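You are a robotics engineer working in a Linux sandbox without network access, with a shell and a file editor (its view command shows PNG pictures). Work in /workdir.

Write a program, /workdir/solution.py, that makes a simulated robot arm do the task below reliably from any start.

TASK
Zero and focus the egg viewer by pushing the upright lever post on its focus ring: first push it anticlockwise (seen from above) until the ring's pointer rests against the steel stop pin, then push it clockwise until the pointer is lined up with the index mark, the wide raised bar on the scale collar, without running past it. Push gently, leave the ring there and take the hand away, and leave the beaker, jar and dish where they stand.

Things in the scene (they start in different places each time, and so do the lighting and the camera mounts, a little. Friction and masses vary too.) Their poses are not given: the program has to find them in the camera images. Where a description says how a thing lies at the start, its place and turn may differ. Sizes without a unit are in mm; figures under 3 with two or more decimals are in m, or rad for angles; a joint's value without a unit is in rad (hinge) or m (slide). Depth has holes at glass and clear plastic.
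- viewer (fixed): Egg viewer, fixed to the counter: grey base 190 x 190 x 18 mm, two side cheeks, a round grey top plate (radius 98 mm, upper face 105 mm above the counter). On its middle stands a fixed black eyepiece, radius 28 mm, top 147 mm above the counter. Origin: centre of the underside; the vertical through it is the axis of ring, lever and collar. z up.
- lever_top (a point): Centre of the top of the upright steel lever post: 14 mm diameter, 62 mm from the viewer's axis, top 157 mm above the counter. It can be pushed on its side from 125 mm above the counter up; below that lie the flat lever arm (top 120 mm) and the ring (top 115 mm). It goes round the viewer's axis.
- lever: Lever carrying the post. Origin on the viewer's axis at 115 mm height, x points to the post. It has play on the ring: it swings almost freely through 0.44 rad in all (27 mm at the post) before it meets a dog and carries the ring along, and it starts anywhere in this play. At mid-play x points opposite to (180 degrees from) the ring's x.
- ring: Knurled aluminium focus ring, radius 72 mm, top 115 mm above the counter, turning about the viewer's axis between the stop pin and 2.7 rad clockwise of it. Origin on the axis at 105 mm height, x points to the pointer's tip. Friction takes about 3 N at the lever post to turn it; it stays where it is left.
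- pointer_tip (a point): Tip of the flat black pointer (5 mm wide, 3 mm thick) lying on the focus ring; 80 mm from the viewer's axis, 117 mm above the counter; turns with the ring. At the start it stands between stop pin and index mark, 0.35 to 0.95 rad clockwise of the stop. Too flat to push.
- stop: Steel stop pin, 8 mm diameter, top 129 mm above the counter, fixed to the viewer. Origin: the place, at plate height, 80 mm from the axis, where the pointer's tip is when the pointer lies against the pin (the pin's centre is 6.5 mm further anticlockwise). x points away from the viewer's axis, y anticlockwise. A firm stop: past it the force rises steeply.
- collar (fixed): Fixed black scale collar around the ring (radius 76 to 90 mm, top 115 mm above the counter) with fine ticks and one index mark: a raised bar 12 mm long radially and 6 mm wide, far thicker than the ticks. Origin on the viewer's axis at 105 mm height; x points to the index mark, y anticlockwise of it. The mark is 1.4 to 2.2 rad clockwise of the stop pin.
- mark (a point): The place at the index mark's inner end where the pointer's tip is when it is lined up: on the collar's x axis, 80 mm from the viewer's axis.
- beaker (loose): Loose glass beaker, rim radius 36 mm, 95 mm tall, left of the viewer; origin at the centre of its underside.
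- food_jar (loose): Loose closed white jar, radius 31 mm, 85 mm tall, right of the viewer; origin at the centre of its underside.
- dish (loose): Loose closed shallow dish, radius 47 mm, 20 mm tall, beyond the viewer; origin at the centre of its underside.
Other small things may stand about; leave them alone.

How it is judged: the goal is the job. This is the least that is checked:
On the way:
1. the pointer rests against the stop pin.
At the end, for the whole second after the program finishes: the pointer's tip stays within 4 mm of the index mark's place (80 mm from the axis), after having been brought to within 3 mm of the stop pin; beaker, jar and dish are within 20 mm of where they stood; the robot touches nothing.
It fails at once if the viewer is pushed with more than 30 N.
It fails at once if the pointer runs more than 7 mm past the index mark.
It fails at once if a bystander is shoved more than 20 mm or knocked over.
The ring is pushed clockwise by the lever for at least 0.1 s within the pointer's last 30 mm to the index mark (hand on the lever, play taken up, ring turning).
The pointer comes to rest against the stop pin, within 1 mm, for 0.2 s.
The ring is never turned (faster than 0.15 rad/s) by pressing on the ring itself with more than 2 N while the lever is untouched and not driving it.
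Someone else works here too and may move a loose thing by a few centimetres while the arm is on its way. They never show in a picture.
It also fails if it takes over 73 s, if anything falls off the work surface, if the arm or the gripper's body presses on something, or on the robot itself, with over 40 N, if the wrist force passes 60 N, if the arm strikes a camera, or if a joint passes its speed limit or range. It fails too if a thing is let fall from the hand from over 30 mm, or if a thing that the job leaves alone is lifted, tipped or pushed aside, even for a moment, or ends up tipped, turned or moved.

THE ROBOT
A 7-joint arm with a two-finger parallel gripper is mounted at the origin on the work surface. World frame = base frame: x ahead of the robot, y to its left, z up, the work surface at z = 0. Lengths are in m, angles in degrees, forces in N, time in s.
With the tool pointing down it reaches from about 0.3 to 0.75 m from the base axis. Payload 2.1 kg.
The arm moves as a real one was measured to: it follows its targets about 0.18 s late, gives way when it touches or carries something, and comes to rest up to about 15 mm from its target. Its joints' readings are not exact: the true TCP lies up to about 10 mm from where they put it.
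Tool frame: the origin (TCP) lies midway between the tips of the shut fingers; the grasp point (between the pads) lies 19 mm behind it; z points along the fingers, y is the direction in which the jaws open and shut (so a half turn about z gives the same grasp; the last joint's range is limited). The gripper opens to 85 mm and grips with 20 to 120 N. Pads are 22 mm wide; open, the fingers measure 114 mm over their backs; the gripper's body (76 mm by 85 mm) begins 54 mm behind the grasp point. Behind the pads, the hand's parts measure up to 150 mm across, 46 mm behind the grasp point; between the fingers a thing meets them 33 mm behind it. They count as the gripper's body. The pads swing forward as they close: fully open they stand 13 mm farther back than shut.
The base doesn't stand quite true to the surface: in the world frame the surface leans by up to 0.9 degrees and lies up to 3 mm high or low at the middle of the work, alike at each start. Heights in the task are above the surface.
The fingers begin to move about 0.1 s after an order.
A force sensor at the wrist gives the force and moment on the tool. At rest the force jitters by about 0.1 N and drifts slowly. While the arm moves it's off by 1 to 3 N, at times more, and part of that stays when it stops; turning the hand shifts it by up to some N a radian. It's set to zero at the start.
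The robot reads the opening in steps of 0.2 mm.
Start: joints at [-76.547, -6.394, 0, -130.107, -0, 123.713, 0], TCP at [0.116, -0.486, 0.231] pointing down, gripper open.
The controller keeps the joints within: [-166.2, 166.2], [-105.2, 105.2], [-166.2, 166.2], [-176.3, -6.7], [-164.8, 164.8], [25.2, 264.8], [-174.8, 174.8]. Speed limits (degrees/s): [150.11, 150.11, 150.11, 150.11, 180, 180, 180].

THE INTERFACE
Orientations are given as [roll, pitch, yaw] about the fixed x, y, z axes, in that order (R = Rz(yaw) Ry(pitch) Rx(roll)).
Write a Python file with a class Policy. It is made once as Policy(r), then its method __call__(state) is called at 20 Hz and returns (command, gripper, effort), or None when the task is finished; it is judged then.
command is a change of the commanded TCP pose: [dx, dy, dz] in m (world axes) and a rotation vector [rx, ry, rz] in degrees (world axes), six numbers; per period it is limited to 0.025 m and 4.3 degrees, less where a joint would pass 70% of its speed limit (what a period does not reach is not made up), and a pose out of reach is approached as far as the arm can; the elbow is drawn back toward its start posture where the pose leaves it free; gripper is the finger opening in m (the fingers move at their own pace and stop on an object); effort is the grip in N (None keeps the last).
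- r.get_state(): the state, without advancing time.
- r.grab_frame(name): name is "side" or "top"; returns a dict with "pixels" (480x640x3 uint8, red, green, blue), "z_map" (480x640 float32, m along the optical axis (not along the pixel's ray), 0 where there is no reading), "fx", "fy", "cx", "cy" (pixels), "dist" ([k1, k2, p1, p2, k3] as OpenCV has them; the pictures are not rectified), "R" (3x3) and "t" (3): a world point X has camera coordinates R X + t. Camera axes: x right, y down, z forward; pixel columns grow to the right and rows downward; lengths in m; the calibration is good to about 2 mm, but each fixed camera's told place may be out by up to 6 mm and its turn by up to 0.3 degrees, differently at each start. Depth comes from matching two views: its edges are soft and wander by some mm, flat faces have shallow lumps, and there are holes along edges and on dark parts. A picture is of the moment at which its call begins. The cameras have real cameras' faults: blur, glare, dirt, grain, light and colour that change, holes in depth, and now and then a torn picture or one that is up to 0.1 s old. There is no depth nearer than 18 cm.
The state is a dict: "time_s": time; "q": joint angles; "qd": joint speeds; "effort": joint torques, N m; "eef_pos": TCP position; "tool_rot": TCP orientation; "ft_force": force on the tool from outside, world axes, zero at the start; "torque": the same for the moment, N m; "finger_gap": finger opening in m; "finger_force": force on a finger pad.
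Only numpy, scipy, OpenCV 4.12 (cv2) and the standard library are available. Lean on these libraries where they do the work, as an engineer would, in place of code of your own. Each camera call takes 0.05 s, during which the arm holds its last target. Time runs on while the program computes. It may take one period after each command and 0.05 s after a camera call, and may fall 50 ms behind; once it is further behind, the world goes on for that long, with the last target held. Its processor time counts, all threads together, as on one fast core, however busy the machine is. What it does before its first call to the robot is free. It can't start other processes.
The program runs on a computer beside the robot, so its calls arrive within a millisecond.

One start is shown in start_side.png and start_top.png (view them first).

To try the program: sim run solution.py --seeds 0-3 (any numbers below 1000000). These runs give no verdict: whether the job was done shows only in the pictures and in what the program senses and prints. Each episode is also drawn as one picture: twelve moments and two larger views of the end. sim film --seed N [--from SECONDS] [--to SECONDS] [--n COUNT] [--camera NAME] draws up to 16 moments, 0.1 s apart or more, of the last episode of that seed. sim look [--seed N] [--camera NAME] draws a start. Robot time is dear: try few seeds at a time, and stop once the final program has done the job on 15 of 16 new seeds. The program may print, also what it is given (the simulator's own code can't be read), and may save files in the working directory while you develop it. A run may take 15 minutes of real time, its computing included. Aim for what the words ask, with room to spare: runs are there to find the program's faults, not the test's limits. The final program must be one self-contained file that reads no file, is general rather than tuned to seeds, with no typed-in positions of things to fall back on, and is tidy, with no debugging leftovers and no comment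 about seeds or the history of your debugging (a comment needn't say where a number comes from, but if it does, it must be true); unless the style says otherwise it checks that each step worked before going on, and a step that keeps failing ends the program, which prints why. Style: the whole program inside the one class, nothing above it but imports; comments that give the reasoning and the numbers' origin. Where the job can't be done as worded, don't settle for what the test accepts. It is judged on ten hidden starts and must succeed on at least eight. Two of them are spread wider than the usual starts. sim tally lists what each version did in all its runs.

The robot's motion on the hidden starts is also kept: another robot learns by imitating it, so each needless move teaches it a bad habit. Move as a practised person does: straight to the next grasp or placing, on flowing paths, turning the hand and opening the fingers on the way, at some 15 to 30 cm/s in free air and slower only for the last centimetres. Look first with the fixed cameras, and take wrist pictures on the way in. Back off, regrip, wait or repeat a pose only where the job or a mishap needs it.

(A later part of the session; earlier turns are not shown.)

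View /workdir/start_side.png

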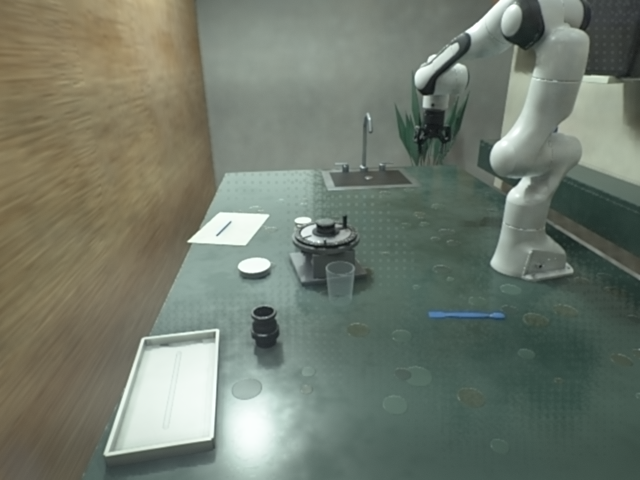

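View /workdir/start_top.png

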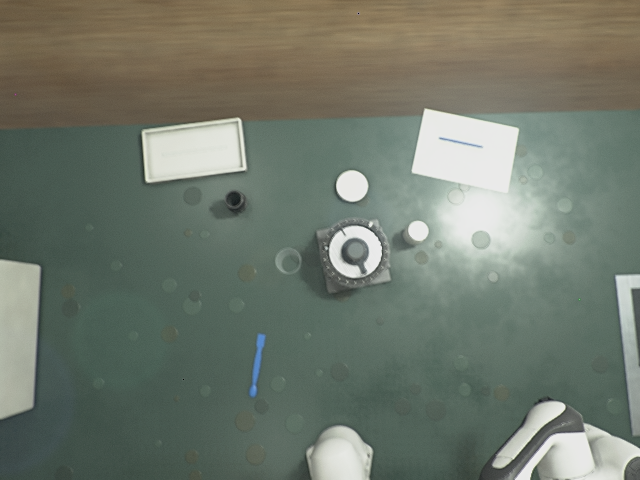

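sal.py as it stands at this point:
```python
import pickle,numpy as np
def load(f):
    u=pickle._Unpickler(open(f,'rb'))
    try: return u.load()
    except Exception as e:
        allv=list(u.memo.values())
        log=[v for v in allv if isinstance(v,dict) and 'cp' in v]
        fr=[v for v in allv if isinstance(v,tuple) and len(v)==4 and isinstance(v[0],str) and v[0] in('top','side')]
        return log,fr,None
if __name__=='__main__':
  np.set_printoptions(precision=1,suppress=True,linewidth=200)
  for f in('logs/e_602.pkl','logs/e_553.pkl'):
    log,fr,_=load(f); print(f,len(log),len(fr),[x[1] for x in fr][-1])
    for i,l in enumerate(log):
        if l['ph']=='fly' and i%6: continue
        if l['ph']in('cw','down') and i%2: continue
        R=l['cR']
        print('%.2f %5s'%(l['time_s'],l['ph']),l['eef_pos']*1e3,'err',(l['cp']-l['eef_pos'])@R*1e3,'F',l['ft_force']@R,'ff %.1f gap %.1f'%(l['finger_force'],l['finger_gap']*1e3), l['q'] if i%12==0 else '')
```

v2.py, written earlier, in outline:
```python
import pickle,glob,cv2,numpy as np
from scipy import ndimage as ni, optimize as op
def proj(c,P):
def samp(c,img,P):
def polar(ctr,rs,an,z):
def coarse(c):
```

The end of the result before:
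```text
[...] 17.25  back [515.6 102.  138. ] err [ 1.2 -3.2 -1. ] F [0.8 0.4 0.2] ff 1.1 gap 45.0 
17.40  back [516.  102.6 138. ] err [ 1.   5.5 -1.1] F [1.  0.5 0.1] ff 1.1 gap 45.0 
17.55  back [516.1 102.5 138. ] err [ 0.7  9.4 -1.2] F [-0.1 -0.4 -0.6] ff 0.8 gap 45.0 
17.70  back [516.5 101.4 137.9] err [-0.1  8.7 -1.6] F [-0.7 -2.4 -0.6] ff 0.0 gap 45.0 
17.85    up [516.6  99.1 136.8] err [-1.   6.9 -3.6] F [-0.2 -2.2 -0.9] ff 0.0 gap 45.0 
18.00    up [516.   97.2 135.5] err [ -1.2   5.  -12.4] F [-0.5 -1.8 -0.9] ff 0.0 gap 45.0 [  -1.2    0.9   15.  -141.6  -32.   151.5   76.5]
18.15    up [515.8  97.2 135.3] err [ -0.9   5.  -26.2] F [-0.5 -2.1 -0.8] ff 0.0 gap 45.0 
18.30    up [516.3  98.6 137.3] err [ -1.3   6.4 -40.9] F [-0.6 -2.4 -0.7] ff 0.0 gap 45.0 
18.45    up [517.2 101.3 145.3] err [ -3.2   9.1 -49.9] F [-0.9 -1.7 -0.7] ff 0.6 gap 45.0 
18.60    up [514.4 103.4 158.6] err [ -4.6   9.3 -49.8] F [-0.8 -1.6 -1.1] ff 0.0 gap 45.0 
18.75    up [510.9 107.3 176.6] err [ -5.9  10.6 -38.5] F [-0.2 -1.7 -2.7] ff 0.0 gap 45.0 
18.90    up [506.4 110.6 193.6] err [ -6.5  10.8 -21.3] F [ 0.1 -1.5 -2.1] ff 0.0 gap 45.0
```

```bash
cd /workdir; cat > v3.py <<'E'
from sal import *; from v2 import *
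from scipy.spatial.transform import Rotation as Rot
rows=[]
for f,ctr in(('logs/e_602.pkl',[.6025,-.0272]),('logs/e_553.pkl',[.5534,.0615])):
    log,fr,_=load(f); row=[]
    for ph in('hover','low'):
      for cam in('top','side'):
        n,_,st,c=[x for x in fr if x[0]==cam and x[1]==ph][-1]
        R=Rot.from_euler('xyz',st['tool_rot'],degrees=True).as_matrix(); p=st['eef_pos']
        u=proj(c,p-R[:,2]*.05).astype(int); S=4; h=60
        im=cv2.resize(c['pixels'][u[1]-h:u[1]+h,u[0]-h:u[0]+h],None,fx=S,fy=S,interpolation=cv2.INTER_CUBIC)
        im=(255*(im/255.)**.7).astype(np.uint8)
        def dot(P,col):
            for q in proj(c,P): cv2.circle(im,tuple(((q-u+h+.5)*S).astype(int)),1,col,-1)
        dot(np.array([[x,y,z] for x in(-.011,.011) for y in(-.0225,.0225) for z in(-.003,-.04)])@R.T+p,(255,0,0))
        dot(polar(ctr,[.072],np.arange(0,6.28,.3),.115)[0],(0,255,0))
        z=c['z_map'][u[1]-h:u[1]+h,u[0]-h:u[0]+h]; z0=(c['R']@p+c['t'])[2]
        d=cv2.applyColorMap(np.clip((z-z0+.35)/.5*255,0,255).astype(np.uint8),cv2.COLORMAP_JET); d[z==0]=0
        row.append(np.vstack([im,cv2.resize(d,None,fx=S,fy=S,interpolation=0)]))
    rows.append(np.hstack(row))
cv2.imwrite('o.png',np.vstack(rows)[...,::-1])
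E
python3 v3.py
```

View /workdir/o.png

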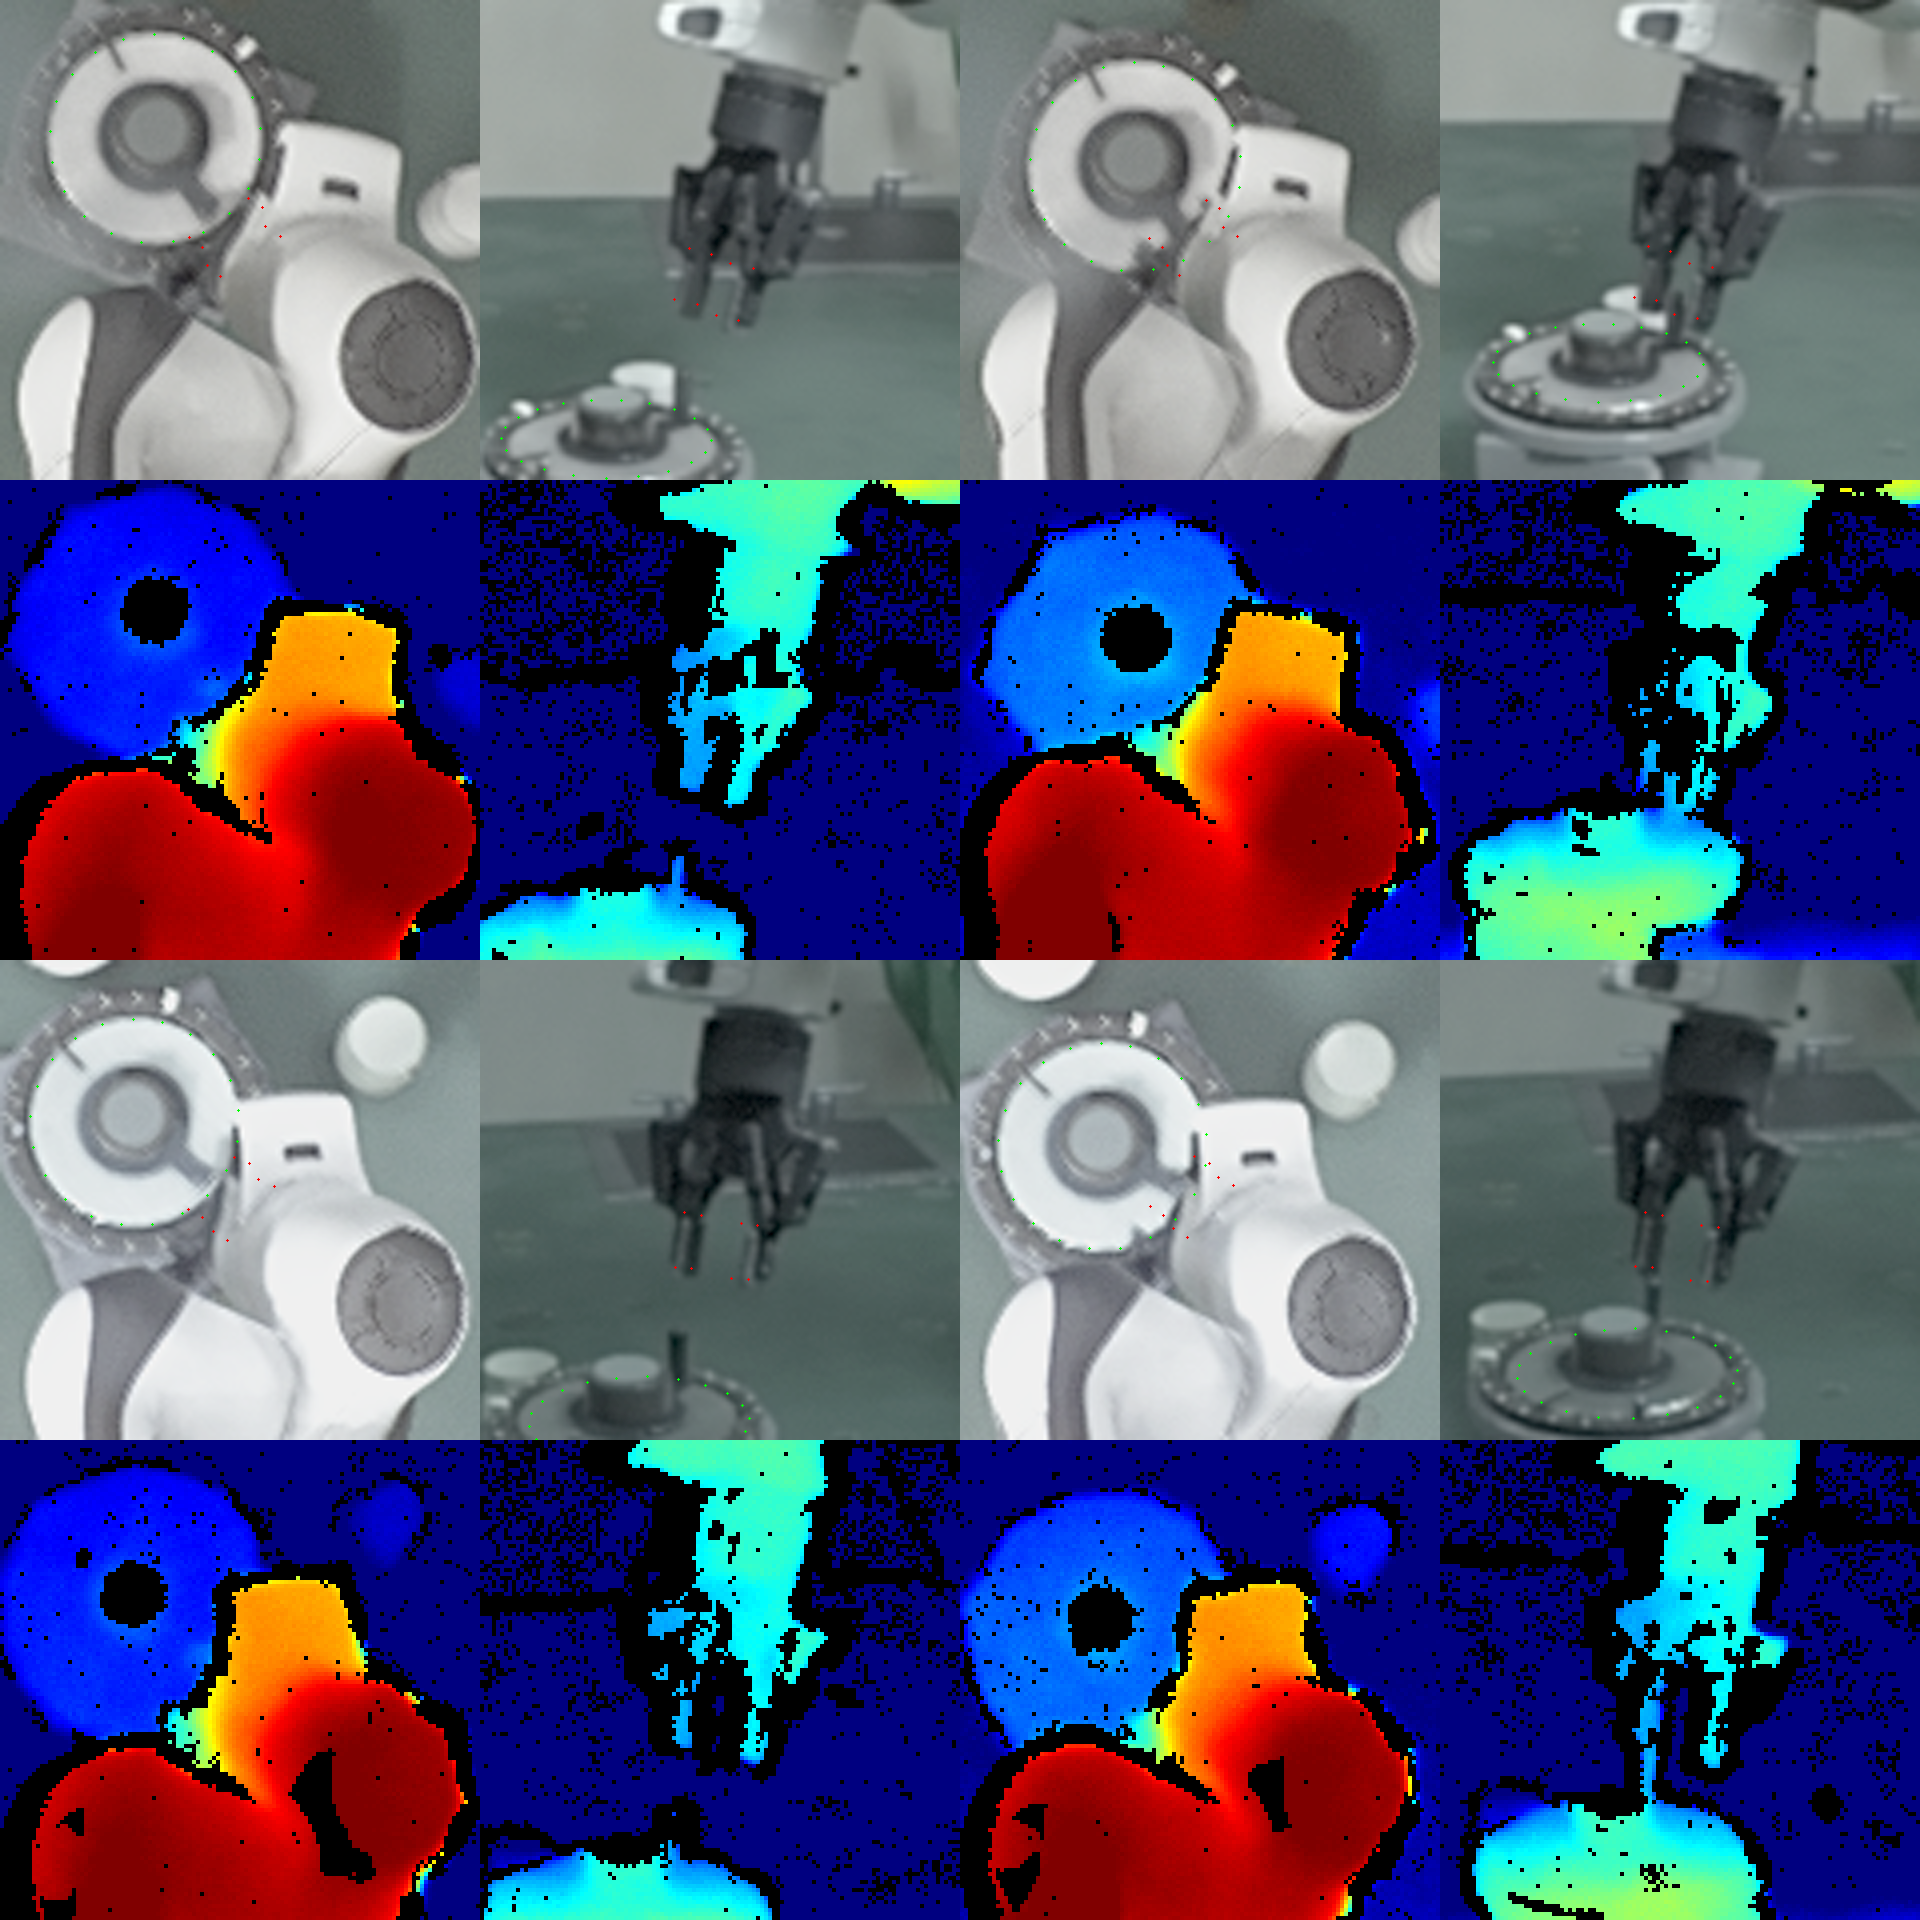

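```bash
cd /workdir; cat > v4.py <<'E'
from sal import *; from v2 import *
from scipy.spatial.transform import Rotation as Rot
np.set_printoptions(precision=1,suppress=True,linewidth=200)
def fk(q):
    q=np.radians(q);T=np.eye(4)
    for (a,d,al),t in zip([(0,.333,0),(0,0,-1),(0,.316,1),(.0825,0,1),(-.0825,.384,-1),(0,0,1),(.088,0,1)],q):
        al*=np.pi/2;c,s,ca,sa=np.cos(t),np.sin(t),np.cos(al),np.sin(al)
        T=T@np.array([[c,-s,0,a],[s*ca,c*ca,-sa,-d*sa],[s*sa,c*sa,ca,d*ca],[0,0,0,1]])
    return T
def back(c,P):
    u=proj(c,P).astype(np.float32); z=cv2.remap(c['z_map'],u[...,0],u[...,1],0)
    cam=-c['R'].T@c['t']; zz=(P@c['R'].T+c['t'])[...,2]
    return (cam+(P-cam)*(z/zz)[...,None])[z>0]
for f,ctr in(('logs/e_602.pkl',[.6025,-.0272]),('logs/e_553.pkl',[.5534,.0615])):
    log,fr,_=load(f)
    for n,ph,st,c in fr:
        if n!='top':continue
        ring=np.median(back(c,polar(ctr,np.arange(.045,.07,.003),np.arange(-.5,2,.05),.115))[:,2])
        if not ph: print('ring',ring*1e3);continue
        R=Rot.from_euler('xyz',st['tool_rot'],degrees=True).as_matrix(); p=st['eef_pos']
        T=fk(st['q']); off=(p-T[:3,3])@R
        c0=T[:3,3]-R[:,2]*.08; cc=c0.copy(); g=c['pixels'].mean(2).astype(np.float32)
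        an=np.arange(0,2*np.pi,.1); D=np.cos(an)[:,None]*R[:,0]+np.sin(an)[:,None]*R[:,1]
        for it in range(3):
            rs=np.arange(.015,.047,.0005); P=cc+rs[:,None,None]*D
            r=rs[ni.gaussian_filter1d(samp(c,g,P),2,axis=0,order=1).argmax(0)]
            s=op.least_squares(lambda x:x[0]*np.cos(an)+x[1]*np.sin(an)+x[2]-r,[0,0,.031],loss='cauchy',f_scale=.0005)
            cc=cc+R[:,:2]@s.x[:2]
            Q=back(c,cc+np.arange(.004,.022,.003)[:,None,None]*D); h=np.median((Q-cc)@R[:,2])
            cam=-c['R'].T@c['t']; v=cc-cam; cc=cc+v*h/(v@R[:,2])
        print(ph,'tcp off',off*1e3,'cap-fk',(cc-c0)*1e3,'r %.1f res %.2f'%(s.x[2]*1e3,np.median(abs(s.fun))*1e3),'ring %.1f'%(ring*1e3))
E
python3 v4.py
```

```text
ring 116.68852686907805
ring 115.26274301592787
ring 115.67514988240124
ring 115.63846152930401
hover tcp off [  0.    0.  280.4] cap-fk [ 5.9  1.6 -4.5] r 34.4 res 0.68 ring 115.8
hover tcp off [  0.   -0.  280.4] cap-fk [ 5.9  1.5 -4.9] r 34.3 res 0.69 ring 115.3
hover tcp off [  0.   -0.  280.4] cap-fk [ 5.8  2.  -4.6] r 34.0 res 0.71 ring 114.1
hover tcp off [  0.   -0.  280.4] cap-fk [ 5.9  1.8 -5.7] r 34.1 res 0.90 ring 114.3
hover tcp off [  0.   -0.  280.4] cap-fk [ 5.9  1.8 -5.4] r 34.0 res 0.74 ring 115.4
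hover tcp off [  0.   -0.  280.4] cap-fk [ 5.9  2.2 -3.5] r 33.8 res 0.87 ring 116.5
low tcp off [  0.   -0.  280.4] cap-fk [ 5.6  2.1 -7.1] r 33.7 res 0.89 ring 115.7
low tcp off [  0.   -0.  280.4] cap-fk [ 5.1  2.2 -5. ] r 33.9 res 0.65 ring 115.4
low tcp off [  0.   -0.  280.4] cap-fk [ 5.3  2.1 -6.1] r 33.7 res 0.84 ring 114.4
low tcp off [  0.   -0.  280.4] cap-fk [ 5.3  1.5 -5.9] r 34.1 res 0.67 ring 115.0
low tcp off [  0.    0.  280.4] cap-fk [ 5.5  2.3 -6.2] r 33.6 res 0.91 ring 115.0
acw tcp off [  0.    0.  280.4] cap-fk [ 5.4  1.9 -7. ] r 33.8 res 0.69 ring 115.0
acw tcp off [  0.    0.  280.4] cap-fk [ 5.5  1.6 -7.1] r 34.0 res 0.80 ring 114.5
acw tcp off [  0.   -0.  280.4] cap-fk [ 5.4  2.5 -5.1] r 33.6 res 0.95 ring 115.5
ring 119.6276109014044
ring 120.35434909861964
ring 120.10900285035153
ring 120.19977766071798
hover tcp off [  0.   -0.  280.4] cap-fk [-3.6  7.  -5.1] r 33.4 res 1.01 ring 120.5
hover tcp off [  0.   -0.  280.4] cap-fk [-3.8  6.5 -5.4] r 33.8 res 0.70 ring 119.8
hover tcp off [  0.   -0.  280.4] cap-fk [-3.5  7.7 -4.4] r 32.9 res 1.07 ring 119.5
hover tcp off [  0.    0.  280.4] cap-fk [-3.6  6.5 -7.2] r 33.7 res 0.72 ring 118.4
hover tcp off [  0.   -0.  280.4] cap-fk [-3.8  6.8 -6.7] r 33.5 res 0.89 ring 120.4
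hover tcp off [  0.   -0.  280.4] cap-fk [-3.6  6.6 -5.8] r 33.5 res 0.67 ring 119.2
low tcp off [  0.   -0.  280.4] cap-fk [-4.5  6.8 -5.1] r 33.8 res 0.87 ring 119.2
low tcp off [  0.   -0.  280.4] cap-fk [-4.4  6.6 -6. ] r 33.7 res 0.93 ring 119.6
low tcp off [  0.   -0.  280.4] cap-fk [-4.4  6.8 -6.6] r 33.7 res 0.94 ring 118.0
low tcp off [  0.   -0.  280.4] cap-fk [-4.5  6.7 -5.7] r 33.7 res 0.97 ring 118.6
low tcp off [  0.   -0.  280.4] cap-fk [-4.3  7.7 -4.7] r 33.2 res 1.07 ring 120.7
acw tcp off [  0.   -0.  280.4] cap-fk [-4.5  6.9 -6.4] r 33.7 res 1.10 ring 120.0
acw tcp off [  0.   -0.  280.4] cap-fk [-4.1  7.7 -6.1] r 32.9 res 1.28 ring 119.7
acw tcp off [  0.   -0.  280.4] cap-fk [-4.4  7.  -5.9] r 33.4 res 1.14 ring 119.1
```

```bash
cd /workdir; rm logs/*; cat > solution.py <<'E'
import cv2
import numpy as np
from scipy.ndimage import gaussian_filter1d
from scipy.optimize import least_squares
from scipy.spatial.transform import Rotation


class Policy:
    """Zero the egg viewer against its stop pin, then set it to the index mark.

    The hand comes down with a finger on either side of the lever post and goes round the
    viewer's axis, turning as it goes. The jaws never close on the post: one pad pushes it
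    anticlockwise and the other pushes it back, so the hand need not change sides.

    Viewer, pointer and wrist are all measured by the top camera, whose mounting error thus
    cancels. Positions are in m in the world as that camera sees it; angles are in rad about
    the viewer's axis, anticlockwise from the world's x.
    """

    # The viewer, from the task's description. Heights are above the counter.
    RING_R, RING_Z = 0.072, 0.115
    POST_ORBIT, POST_R, POST_TOP = 0.062, 0.007, 0.157
    TIP_R, POINTER_Z = 0.080, 0.117
    LEVER_Z, PIN_Z = 0.120, 0.129
    HALF_PLAY = 0.22
    PIN_BEYOND_STOP = 0.0065 / 0.080
    START_TO_STOP = (0.35, 0.95)
    MARK_TO_STOP = (1.4, 2.2)

    # The dark round cap on top of the wrist lies on the tool's axis. Its radius and its
    # distance behind the TCP were measured in the top camera's pictures.
    CAP_R, CAP_BEHIND = 0.0338, 0.353

    # The hand leans outward, which keeps the wrist out of the camera's view of the pointer.
    LEAN = np.radians(15)
    PUSH_Z = 0.138      # fingertips: 18 mm above the lever arm, 19 mm down the post
    CONTACT_Z = 0.148   # middle of the stretch where pad and post overlap
    CLEAR_Z = 0.195     # fingertips well above the post
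    WIDE_GAP = 0.048    # 17 mm on either side of the post for coming and going
    PUSH_GAP = 0.026    # still 12 mm loose, and keeps the idle finger away from the stop pin

    # The finger force reads about half the push, and unlike the wrist sensor it is steady
    # while the arm moves. In trials the free lever gave 0.3 and the turning ring 1 to 2.
    DRIVING, FIRM, HARD = 0.6, 3.0, 5.0

    # The arm is soft and its joints stick, so a PI loop trims the targets. It compares the
    # hand with the path as it was LAG ago; the gains are low because of that delay.
    LAG, KP, KI, MAX_TRIM = 0.2, 0.5, 2.5, 0.03

    def __init__(self, r):
        self.r = r
        self.state = r.get_state()
        self.sent_pos = np.array(self.state["eef_pos"])
        self.sent_rot = self.hand_rot()
        self.path = [np.r_[self.state["time_s"], self.sent_pos]]
        self.trim = np.zeros(3)         # the loop's integral, in tool axes
        self.hand_error = np.zeros(3)   # TCP as seen minus TCP as the joints put it
        self.hand_sightings = []
        self.gap = self.WIDE_GAP
        self.dt = 0.05
        self.engaged = False            # are the fingers down beside the post?
        self.steps = self.job()

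    def __call__(self, state):
        self.state = state
        return next(self.steps, None)

    # ------------------------------------------------------------------ the job

    def job(self):
        try:
            self.survey()
            yield from self.straddle_post()
            yield from self.push_to_stop()
            yield from self.push_to_mark()
            yield from self.withdraw()
            self.confirm()
        except RuntimeError as why:
            print("Stopped:", why)
            if self.engaged:
                yield from self.withdraw()

    def survey(self):
        """Find the viewer, lever, pointer, mark and pin before the arm hides any of them."""
        for _ in range(4):
            # The median of a few pictures is rid of tears and of much of the grain.
            frames = [self.picture() for _ in range(5)]
            frame = dict(frames[0])
            for key in ("grey", "z_map"):
                frame[key] = np.median([f[key] for f in frames], axis=0)
            if self.find_viewer(frame) and self.read_dial(frame):
                return
        raise RuntimeError("the viewer's ring, lever, pointer and mark were not all found")

    def straddle_post(self):
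        """Fly to the post and sink round it; if a finger lands on it, rise and aim again."""
        self.angle, self.height = self.lever, self.CLEAR_Z
        start, start_rot = self.sent_pos, self.sent_rot
        above, rot = self.pose()
        turn = (rot * start_rot.inv()).as_rotvec()
        length = left = np.linalg.norm(above - start)
        speed = 0.0
        # The last 25 mm of the flight blend into the descent.
        while left > 0:
            if left < 0.09:   # slow enough now for sharp pictures of the wrist
                self.sight_hand(self.picture())
            self.tick()
            speed = min(speed + 0.7 * self.dt, 0.28, np.sqrt(2 * 0.25 * left))
            left = max(left - speed * self.dt, 0.0)
            if left < 0.025:
                self.height -= 0.035 * self.dt
            done = 1 - left / length
            pos = self.pose()[0] + (1 - done) * (start - above)
            yield self.steer(pos, Rotation.from_rotvec(done * turn) * start_rot)
        for _ in range(3):
            if (yield from self.sink()):
                self.engaged = True
                return
            self.gap = min(self.gap + 0.018, 0.085)
            yield from self.rise(self.POST_TOP + 0.025)
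        raise RuntimeError("the fingers could not be lowered round the lever post")

    def sink(self):
        """Lower the fingers beside the post. False if they meet something on the way."""
        rest_force = self.state["ft_force"][2]
        deadline = self.state["time_s"] + 5
        while self.state["time_s"] < deadline:
            self.sight_hand(self.picture())
            self.tick()
            if self.state["finger_force"] > 2 or self.state["ft_force"][2] - rest_force > 7:
                return False
            miss = self.hand_pos() - self.pose()[0]
            if self.height == self.PUSH_Z and miss[2] < 0.006:
                return True
            # The fingertips pass the post's top only once they are known to be over it.
            aimed = len(self.hand_sightings) >= 3 and np.linalg.norm(miss[:2]) < 0.009
            floor = self.PUSH_Z if aimed else min(self.height, self.POST_TOP + 0.012)
            self.height = max(self.height - 0.05 * self.dt, floor)
            yield self.steer(*self.pose())
        if len(self.hand_sightings) < 3:
            raise RuntimeError("the wrist was not seen, so the hand cannot be aimed")
        return False

    def push_to_stop(self):
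        """Push anticlockwise until the pointer stands still under a firm push."""
        self.gap = self.PUSH_GAP
        self.start_tracking(+1)
        first, rate = self.pointer, 0.0
        lowest, highest = self.stop_range
        # Without a sighting of the pin, go slowly from the first place where it could be.
        expected = lowest if self.stop_seen is None else self.stop_seen
        while True:
            self.track()
            to_go = expected - self.pushed_to()
            at_pin = self.stop_seen is not None and abs(self.pointer - self.stop_seen) < 0.06
            # Away from the pin a firm push may be mere friction, so it takes a harder one.
            needed = self.FIRM if at_pin else self.HARD
            if self.state["finger_force"] > needed and (yield from self.stays_put(needed)):
                if lowest - 0.1 < self.pointer < highest + 0.1:
                    return
                raise RuntimeError("the ring jammed %.2f rad from its start, where the stop "
                                   "pin cannot be" % (self.pointer - first))
            rate = min(rate + 2 * self.dt, np.clip(2 * (to_go - 0.05), 0.15, 0.6))
            self.angle += rate * self.dt
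            yield self.steer(*self.pose())

    def stays_put(self, force):
        """Hold the push for 0.4 s (twice the rest asked for). True if nothing gives."""
        since, angles = self.state["time_s"], []
        while self.state["time_s"] < since + 0.4:
            yield self.hold()
            self.track()
            angles.append(self.lever_angle())
            if self.state["finger_force"] < 0.8 * force:
                return False
        return np.ptp(angles[1:]) < 0.02

    def push_to_mark(self):
        """Push clockwise, ever slower, and let go as the pointer arrives."""
        self.start_tracking(-1)
        for _ in range(4):
            rate, since = 0.0, self.state["time_s"]
            while True:
                to_go = self.pushed_to() - self.mark
                # The arm runs on for about LAG after the push ends.
                if to_go < 0.004 + self.LAG * rate:
                    break
                if self.state["time_s"] > since + 15:
                    raise RuntimeError("the pointer does not get to the mark")
                if to_go < 0.15 and self.state["time_s"] > self.pointer_time + 1.5:
                    raise RuntimeError("the pointer is out of sight near the mark")
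                rate = min(rate + 2 * self.dt, np.clip(1.5 * to_go, 0.07, 0.7))
                self.angle -= rate * self.dt
                # At first the loop still holds the push against the stop; let that go.
                yield self.steer(*self.pose(), ease=self.trim[1] > 0.002)
                self.track()
            # Check on the spot, where a little more is cheap to add.
            self.angle = self.hand_angle()
            readings = []
            for _ in range(3):
                yield self.steer(*self.pose(), ease=True)
                self.track()
                readings.append(self.pointer)
            if (np.median(readings) - self.mark) * self.TIP_R < 0.002:
                return
        raise RuntimeError("the pointer keeps stopping short of the mark")

    def withdraw(self):
        """Open the jaws off the post, centre them on it and lift the hand clear."""
        self.gap = self.WIDE_GAP
        self.angle = self.hand_angle() - self.way * (self.PUSH_GAP / 2 - self.POST_R) / self.POST_ORBIT
        yield from self.rise(self.CLEAR_Z + 0.02)
        self.engaged = False

    def rise(self, height):
        """Lift straight up, and return when the hand has got there."""
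        speed, deadline = 0.0, self.state["time_s"] + 3
        while self.hand_pos()[2] < self.base[2] + height - 0.005:
            self.tick()
            if self.state["time_s"] > deadline:
                break
            speed = min(speed + 0.4 * self.dt, 0.15, np.sqrt(2 * 0.4 * max(height - self.height, 0)))
            self.height = min(self.height + speed * self.dt, height)
            yield self.steer(*self.pose(), ease=self.state["finger_force"] > self.DRIVING)

    def confirm(self):
        """With the hand away, read the pointer once more and say how it stands."""
        readings = [self.find_pointer(self.picture(), self.mark, 0.3) for _ in range(3)]
        readings = [a for a in readings if a is not None]
        if not readings:
            raise RuntimeError("the pointer was not seen at the mark at the end")
        short = (np.median(readings) - self.mark) * self.TIP_R
        if abs(short) > 0.004:
            raise RuntimeError("the pointer ended %+.1f mm short of the mark" % (1000 * short))
        print("Done: zeroed at the stop, pointer %+.1f mm short of the mark." % (1000 * short))

    # ------------------------------------------------------- following the pointer

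    def start_tracking(self, way):
        """Begin a push, anticlockwise (+1) or clockwise (-1).

        Once the play is taken up the pointer keeps a fixed angle to the lever. That angle
        starts at its nominal value and is then measured, which takes out what is left of the
        hand's error, and the joints carry the pointer's angle between pictures.
        """
        self.way = way
        self.links = [-np.pi - way * self.HALF_PLAY]
        self.pointer_time = self.state["time_s"]

    def pushed_to(self):
        """Where the pushing pad puts the pointer; short of the pointer while there is play."""
        return self.lever_angle() + np.median(self.links[-5:])

    def track(self):
        """Take a picture, update hand and pointer from it, and check that the push is sound."""
        frame = self.picture()
        self.sight_hand(frame)
        driving = self.state["finger_force"] > self.DRIVING
        seen = self.find_pointer(frame, self.pointer, 0.3)
        if seen is not None:
            self.pointer, self.pointer_time = seen, self.state["time_s"]
            if driving:
                self.links.append(seen - self.lever_angle())
        elif driving:
            self.pointer = self.pushed_to()
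        self.tick()
        if self.state["finger_force"] > 9 or abs(self.angle - self.hand_angle()) > 0.45:
            raise RuntimeError("the hand is blocked")
        if self.way * (self.pushed_to() - self.pointer) > 0.35:
            raise RuntimeError("the pointer does not follow the hand")

    # ------------------------------------------------------------------ the arm

    def pose(self):
        """TCP pose that centres the jaws on the post's orbit at self.angle and self.height.

        The jaws open along the orbit, so the pads stay upright although the hand leans.
        """
        out = np.array([np.cos(self.angle), np.sin(self.angle), 0])
        up = np.array([0, 0, 1])
        y = np.cross(up, out)
        z = -np.cos(self.LEAN) * up - np.sin(self.LEAN) * out
        radius = self.POST_ORBIT - (self.CONTACT_Z - self.PUSH_Z) * np.tan(self.LEAN)
        pos = self.base + radius * out + self.height * up
        return pos, Rotation.from_matrix(np.column_stack([np.cross(y, z), y, z]))

    def hand_pos(self):
        return self.state["eef_pos"] + self.hand_error

    def hand_rot(self):
        return Rotation.from_euler("xyz", self.state["tool_rot"], degrees=True)

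    def hand_angle(self):
        x, y, _ = self.hand_pos() - self.base
        return self.nearest(np.arctan2(y, x), self.angle)

    def lever_angle(self):
        """Angle of a post that lies against the pushing pad."""
        _, across, along = self.hand_rot().as_matrix().T
        slack = self.state["finger_gap"] / 2 - self.POST_R
        post = (self.hand_pos() - self.base - self.way * slack * across
                - (self.CONTACT_Z - self.PUSH_Z) * along)
        facing = self.nearest(np.arctan2(-across[0], across[1]), self.angle)
        return facing + np.arcsin(np.clip(post[:2] @ across[:2] / self.POST_ORBIT, -1, 1))

    def tick(self):
        """Refresh the state, and note how long the last target has been held."""
        self.state = self.r.get_state()
        self.dt = np.clip(self.state["time_s"] - self.path[-1][0], 0.05, 0.1)

    def steer(self, pos, rot, ease=False):
        """Command for the next pose of the path. With ease, the push along the orbit is let go."""
        now = self.state["time_s"]
        self.path.append(np.r_[now, pos])
        times, *track = np.array(self.path[-12:]).T
        due = np.array([np.interp(now - self.LAG, times, x) for x in track])
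        error = rot.inv().apply(due - self.hand_pos())
        self.trim = np.clip(self.trim + self.KI * self.dt * error, -self.MAX_TRIM, self.MAX_TRIM)
        if ease:
            self.trim[1] *= 0.4
            error[1] = 0
        move = pos - self.hand_error + rot.apply(self.trim + self.KP * error) - self.sent_pos
        turn = (rot * self.sent_rot.inv()).as_rotvec(degrees=True)
        # Stay just inside the limits of one period, so that what is sent is what is done.
        move *= 0.024 / max(np.linalg.norm(move), 0.024)
        turn *= 4.2 / max(np.linalg.norm(turn), 4.2)
        self.sent_pos = self.sent_pos + move
        self.sent_rot = Rotation.from_rotvec(turn, degrees=True) * self.sent_rot
        return np.r_[move, turn], self.gap, 20

    def hold(self):
        """Command that leaves the target, and so the push, as it is."""
        self.path.append(np.r_[self.state["time_s"], self.path[-1][1:]])
        return np.zeros(6), self.gap, 20

    # ------------------------------------------------------------------ vision

    def picture(self):
        """A top picture; self.state is then that of the moment it was taken."""
        self.state = self.r.get_state()
        frame = dict(self.r.grab_frame("top"))
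        frame["grey"] = cv2.cvtColor(frame["pixels"], cv2.COLOR_RGB2GRAY).astype(np.float32)
        frame["eye"] = -frame["R"].T @ frame["t"]
        return frame

    def find_viewer(self, frame):
        """Set self.base, the foot of the viewer's axis, from depth and then the ring's rim."""
        step = 0.005
        x, y = np.mgrid[0.2:0.9:step, -0.5:0.5:step]   # the counter within the arm's reach
        grid = np.dstack([x, y, np.full_like(x, self.RING_Z)])
        level = np.abs(self.surface(frame, grid)[..., 2] - self.RING_Z) < 0.02
        # Nothing else offers a disc as wide as the collar (90 mm radius) at this height.
        disc = cv2.getStructuringElement(cv2.MORPH_ELLIPSE, (37, 37)).astype(np.float32)
        cover = cv2.filter2D(level.astype(np.float32), -1, disc / disc.sum(),
                             borderType=cv2.BORDER_CONSTANT)
        if cover.max() < 0.4:
            return False
        centre = grid[cover > 0.97 * cover.max()].mean(axis=0)
        centre = self.fit_disc(frame, centre, np.eye(3), self.RING_R, -1)
        if centre is None:
            return False
        self.base = centre - [0, 0, self.RING_Z]
        return True

    def read_dial(self, frame):
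        """Set the angles of lever, pointer, mark and stop. False if one is not plain to see."""
        # The lever is the broad dark bar across the bright ring, inside the post's orbit.
        angles = np.arange(0, 2 * np.pi, 0.005)
        shade = self.profile(frame, angles, 0.042, 0.054, self.LEVER_Z)
        self.lever, contrast = self.ridge(angles, -shade, 0.1, 0.3)
        if contrast < 0.1 * np.median(shade):
            return False
        # The pointer is opposite the lever, give or take the play.
        self.pointer = self.find_pointer(frame, self.lever - np.pi, self.HALF_PLAY + 0.1)
        if self.pointer is None:
            return False
        # The mark is the brightest thing on the collar where the task allows it to be.
        (near, far), (least, most) = self.START_TO_STOP, self.MARK_TO_STOP
        angles = self.pointer + np.arange(near - most - 0.3, far - least + 0.3, 0.005)
        light = self.profile(frame, angles, 0.081, 0.090, self.POINTER_Z)
        self.mark, mark_contrast = self.ridge(angles, light, 0.025, 0.09)
        if mark_contrast < 4 * np.median(np.abs(light - np.median(light))):
            return False
        self.stop_range = (max(self.pointer + near, self.mark + least),
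                           min(self.pointer + far, self.mark + most))
        # The steel pin shows only as a faint spot inside the ticks, and in some light not
        # at all. It tells where to slow down; the stop itself is found by touch.
        angles = self.PIN_BEYOND_STOP + np.arange(self.stop_range[0] - 0.15, self.stop_range[1] + 0.15, 0.005)
        if len(angles) < 50:
            return False
        light = self.profile(frame, angles, 0.078, 0.083, self.PIN_Z)
        pin, contrast = self.ridge(angles, light, 0.025, 0.09)
        self.stop_seen = pin - self.PIN_BEYOND_STOP if contrast > 0.1 * mark_contrast else None
        return True

    def find_pointer(self, frame, about, reach):
        """Angle of the thin dark line on the ring within reach of about, or None."""
        angles = about + np.arange(-reach - 0.1, reach + 0.1, 0.005)
        shade = self.profile(frame, angles, 0.055, 0.069, self.POINTER_Z)
        angle, contrast = self.ridge(angles, -shade, 0.025, 0.09)
        # The arm has dark lines too, but there the depth is far too high.
        spot = self.polar(self.base + [0, 0, self.POINTER_Z], np.eye(3), np.array([0.05, 0.062, 0.074]),
                          angle + np.array([-0.1, 0, 0.1]))
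        hidden = np.sum(self.surface(frame, spot)[..., 2] > self.base[2] + 0.2) > 2
        return None if hidden or contrast < 0.05 * np.median(shade) else angle

    def sight_hand(self, frame):
        """Refine self.hand_error from the wrist's cap, if that is seen."""
        axes = self.hand_rot().as_matrix()
        told = self.state["eef_pos"] - self.CAP_BEHIND * axes[:, 2]
        seen = self.fit_disc(frame, told + self.hand_error, axes, self.CAP_R, +1)
        # Camera and joints together are out by some 20 mm at most.
        if seen is not None and np.linalg.norm(seen - told) < 0.03:
            self.hand_sightings.append(seen - told)
        # The median drops stale and torn pictures; the blend keeps the path smooth.
        if len(self.hand_sightings) >= 3:
            self.hand_error += 0.4 * (np.median(self.hand_sightings[-9:], axis=0) - self.hand_error)

    def fit_disc(self, frame, centre, axes, radius, sign):
        """Centre of a disc lying in the plane of the first two axes, or None if the fit is poor.

        Its rim gives the place in the picture and its depth the distance. Going outward
        over the rim the picture gets brighter (sign +1) or darker (sign -1).
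        """
        angles = np.linspace(0, 2 * np.pi, 90, endpoint=False)
        model = np.column_stack([np.cos(angles), np.sin(angles), np.ones_like(angles)])
        for reach in (0.018, 0.009, 0.005):
            radii = radius + np.arange(-reach, reach, 0.0006)
            rays = self.sample(frame, "grey", self.polar(centre, axes, radii, angles), cv2.INTER_CUBIC)
            rim = radii[np.argmax(sign * gaussian_filter1d(rays, 2.5, axis=0, order=1), axis=0)]
            fit = least_squares(lambda x: model @ x - 1000 * rim, [0, 0, 1000 * radius],
                                jac=lambda x: model, loss="cauchy", ftol=1e-4)
            centre = centre + axes[:, :2] @ fit.x[:2] / 1000
            face = self.polar(centre, axes, radius * np.linspace(0.6, 0.8, 4), angles)
            lift = (self.surface(frame, face) - centre) @ axes[:, 2]
            lift = lift[np.abs(lift) < 0.04]
            if lift.size < 40:
                return None
            ray = centre - frame["eye"]
            centre = centre + ray * np.median(lift) / (ray @ axes[:, 2])
        good = abs(fit.x[2] - 1000 * radius) < 2.5 and np.median(np.abs(fit.fun)) < 1.3
        return centre if good else None

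    def profile(self, frame, angles, inner, outer, height):
        """Brightness along the viewer's angles, averaged over a band of radii."""
        points = self.polar(self.base + [0, 0, height], np.eye(3), np.linspace(inner, outer, 10), angles)
        return self.sample(frame, "grey", points, cv2.INTER_CUBIC).mean(axis=0)

    @staticmethod
    def ridge(angles, values, blur, flank):
        """Angle of the clearest peak in a profile, and its height over the higher of its flanks.

        Asking for both flanks to be low keeps the edge of a shadow from passing as a line.
        """
        step = angles[1] - angles[0]
        smooth, n = gaussian_filter1d(values, blur / step), round(flank / step)
        peak, before, after = smooth[n:-n], smooth[:-2 * n], smooth[2 * n:]
        contrast = peak - np.maximum(before, after)
        best = np.argmax(contrast)
        # The centre is taken against the flanks' mean, which a slope of light does not shift.
        around = np.abs(np.arange(len(peak)) - best) <= n // 2
        centre = np.argmax(np.where(around, peak - (before + after) / 2, -np.inf))
        return angles[n + centre], contrast[best]

    @staticmethod
    def polar(centre, axes, radii, angles):
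        """Points round a centre in the plane of the first two axes: radii x angles x 3."""
        return centre + radii[:, None, None] * (np.column_stack([np.cos(angles), np.sin(angles)]) @ axes[:, :2].T)

    @staticmethod
    def sample(frame, key, points, interpolation):
        """One of the frame's images at the pixels of a 2-D array of world points."""
        lens = np.array([[frame["fx"], 0, frame["cx"]], [0, frame["fy"], frame["cy"]], [0, 0, 1]])
        pixels, _ = cv2.projectPoints(points.reshape(-1, 3), cv2.Rodrigues(frame["R"])[0], frame["t"],
                                      lens, np.asarray(frame["dist"]))
        pixels = pixels.reshape(*points.shape[:2], 2).astype(np.float32)
        return cv2.remap(frame[key], pixels, None, interpolation)

    def surface(self, frame, points):
        """What the depth picture has on the line of sight to each point; NaN in its holes."""
        depth = self.sample(frame, "z_map", points, cv2.INTER_NEAREST)
        scale = np.where(depth > 0, depth, np.nan) / (points @ frame["R"][2] + frame["t"][2])
        return frame["eye"] + (points - frame["eye"]) * scale[..., None]

    @staticmethod
    def nearest(angle, to):
        """The same angle, give or take whole turns, nearest to another."""
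        return to + (angle - to + np.pi) % (2 * np.pi) - np.pi
E
cat > devtail.py <<'E'

import pickle, os, time
Base=Policy
class Policy(Base):
    def __init__(s,r):
        s.L=[]; s.F=[]; s.ph=''; s.nside=0
        Base.__init__(s,r)
    def keep(s,n,f):
        g={k:v for k,v in f.items() if k not in('grey',)}
        sl=np.s_[120:420,190:490] if n=='top' else np.s_[60:340,200:480]
        g['pixels']=f['pixels'][sl].copy(); g['z_map']=f['z_map'][sl].copy(); g['cx']=f['cx']-sl[1].start; g['cy']=f['cy']-sl[0].start
        s.F.append((n,s.phase(),dict(s.state),g))
    def phase(s):
        g=s.steps.gi_yieldfrom; n=[]
        while g is not None: n.append(g.__name__); g=g.gi_yieldfrom
        return '/'.join(n) or s.ph
    def picture(s):
        f=Base.picture(s); s.keep('top',f); return f
    def __call__(s,st):
        t0=time.process_time()
        try: out=Base.__call__(s,st)
        except Exception:
            s.save(); raise
        s.ph=s.phase(); d=dict(s.state,ph=s.ph,cpu=time.process_time()-t0,sent=s.sent_pos.copy(),ref=s.path[-1][1:].copy(),trim=s.trim.copy(),herr=s.hand_error.copy(),ns=len(s.hand_sightings))
        for k in('angle','pointer','pointer_time','way','height'): d[k]=getattr(s,k,np.nan)
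        if hasattr(s,'way'): d.update(lev=s.lever_angle(),pushed=s.pushed_to(),link=np.median(s.links[-5:]))
        s.L.append(d)
        if out is None:
            for i in range(4): Base.picture.__get__(s)(); s.keep('side',s.r.grab_frame('side'))
            s.save()
        return out
    def save(s):
        info={k:getattr(s,k,None) for k in('base','lever','mark','stop_seen','stop_range','hand_sightings')}
        name='/workdir/logs/%d_%d'%(time.time(),os.getpid()); print(name[14:],np.round(info['base'],4))
        pickle.dump((s.L,info),open(name+'.log','wb'))
        for i in range(0,len(s.F),60): pickle.dump(s.F[i:i+60],open(name+'.f%d'%(i//60),'wb'))
E
cat > off1.py <<'E'
import pickle,glob,numpy as np,time
from solution import Policy
class R:
    def __init__(s,fr,st): s.fr=fr['top']; s.st=st; s.i=0
    def get_state(s): return s.st
    def grab_frame(s,n): s.i+=1; return s.fr[s.i%8]
for f in sorted(glob.glob('data/c*')):
    p=Policy(R(*pickle.load(open(f,'rb')))); t=time.process_time(); p.survey(); print(time.process_time()-t,p.base,np.degrees([p.lever,p.pointer,p.mark,p.stop_seen or 0,*p.stop_range]).round(1))
E
python3 off1.py
```

```text
0.07859093500000003 [ 0.50227952 -0.0019978  -0.00399621] [221.4  52.  -46.2  72.7  72.1  79.8]
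0.06703022299999994 [ 0.60253336 -0.02698919  0.00077323] [214.3  25.1 -45.9  46.3  45.2  79.5]
0.06591298299999981 [0.55267822 0.06129488 0.00530832] [228.9  42.9 -17.6  89.3  62.9  97.3]
0.06450233699999997 [ 5.96668217e-01 -9.30330298e-02  1.22100715e-04] [197.4  17.7 -73.4  49.8  37.7  52.6]
```

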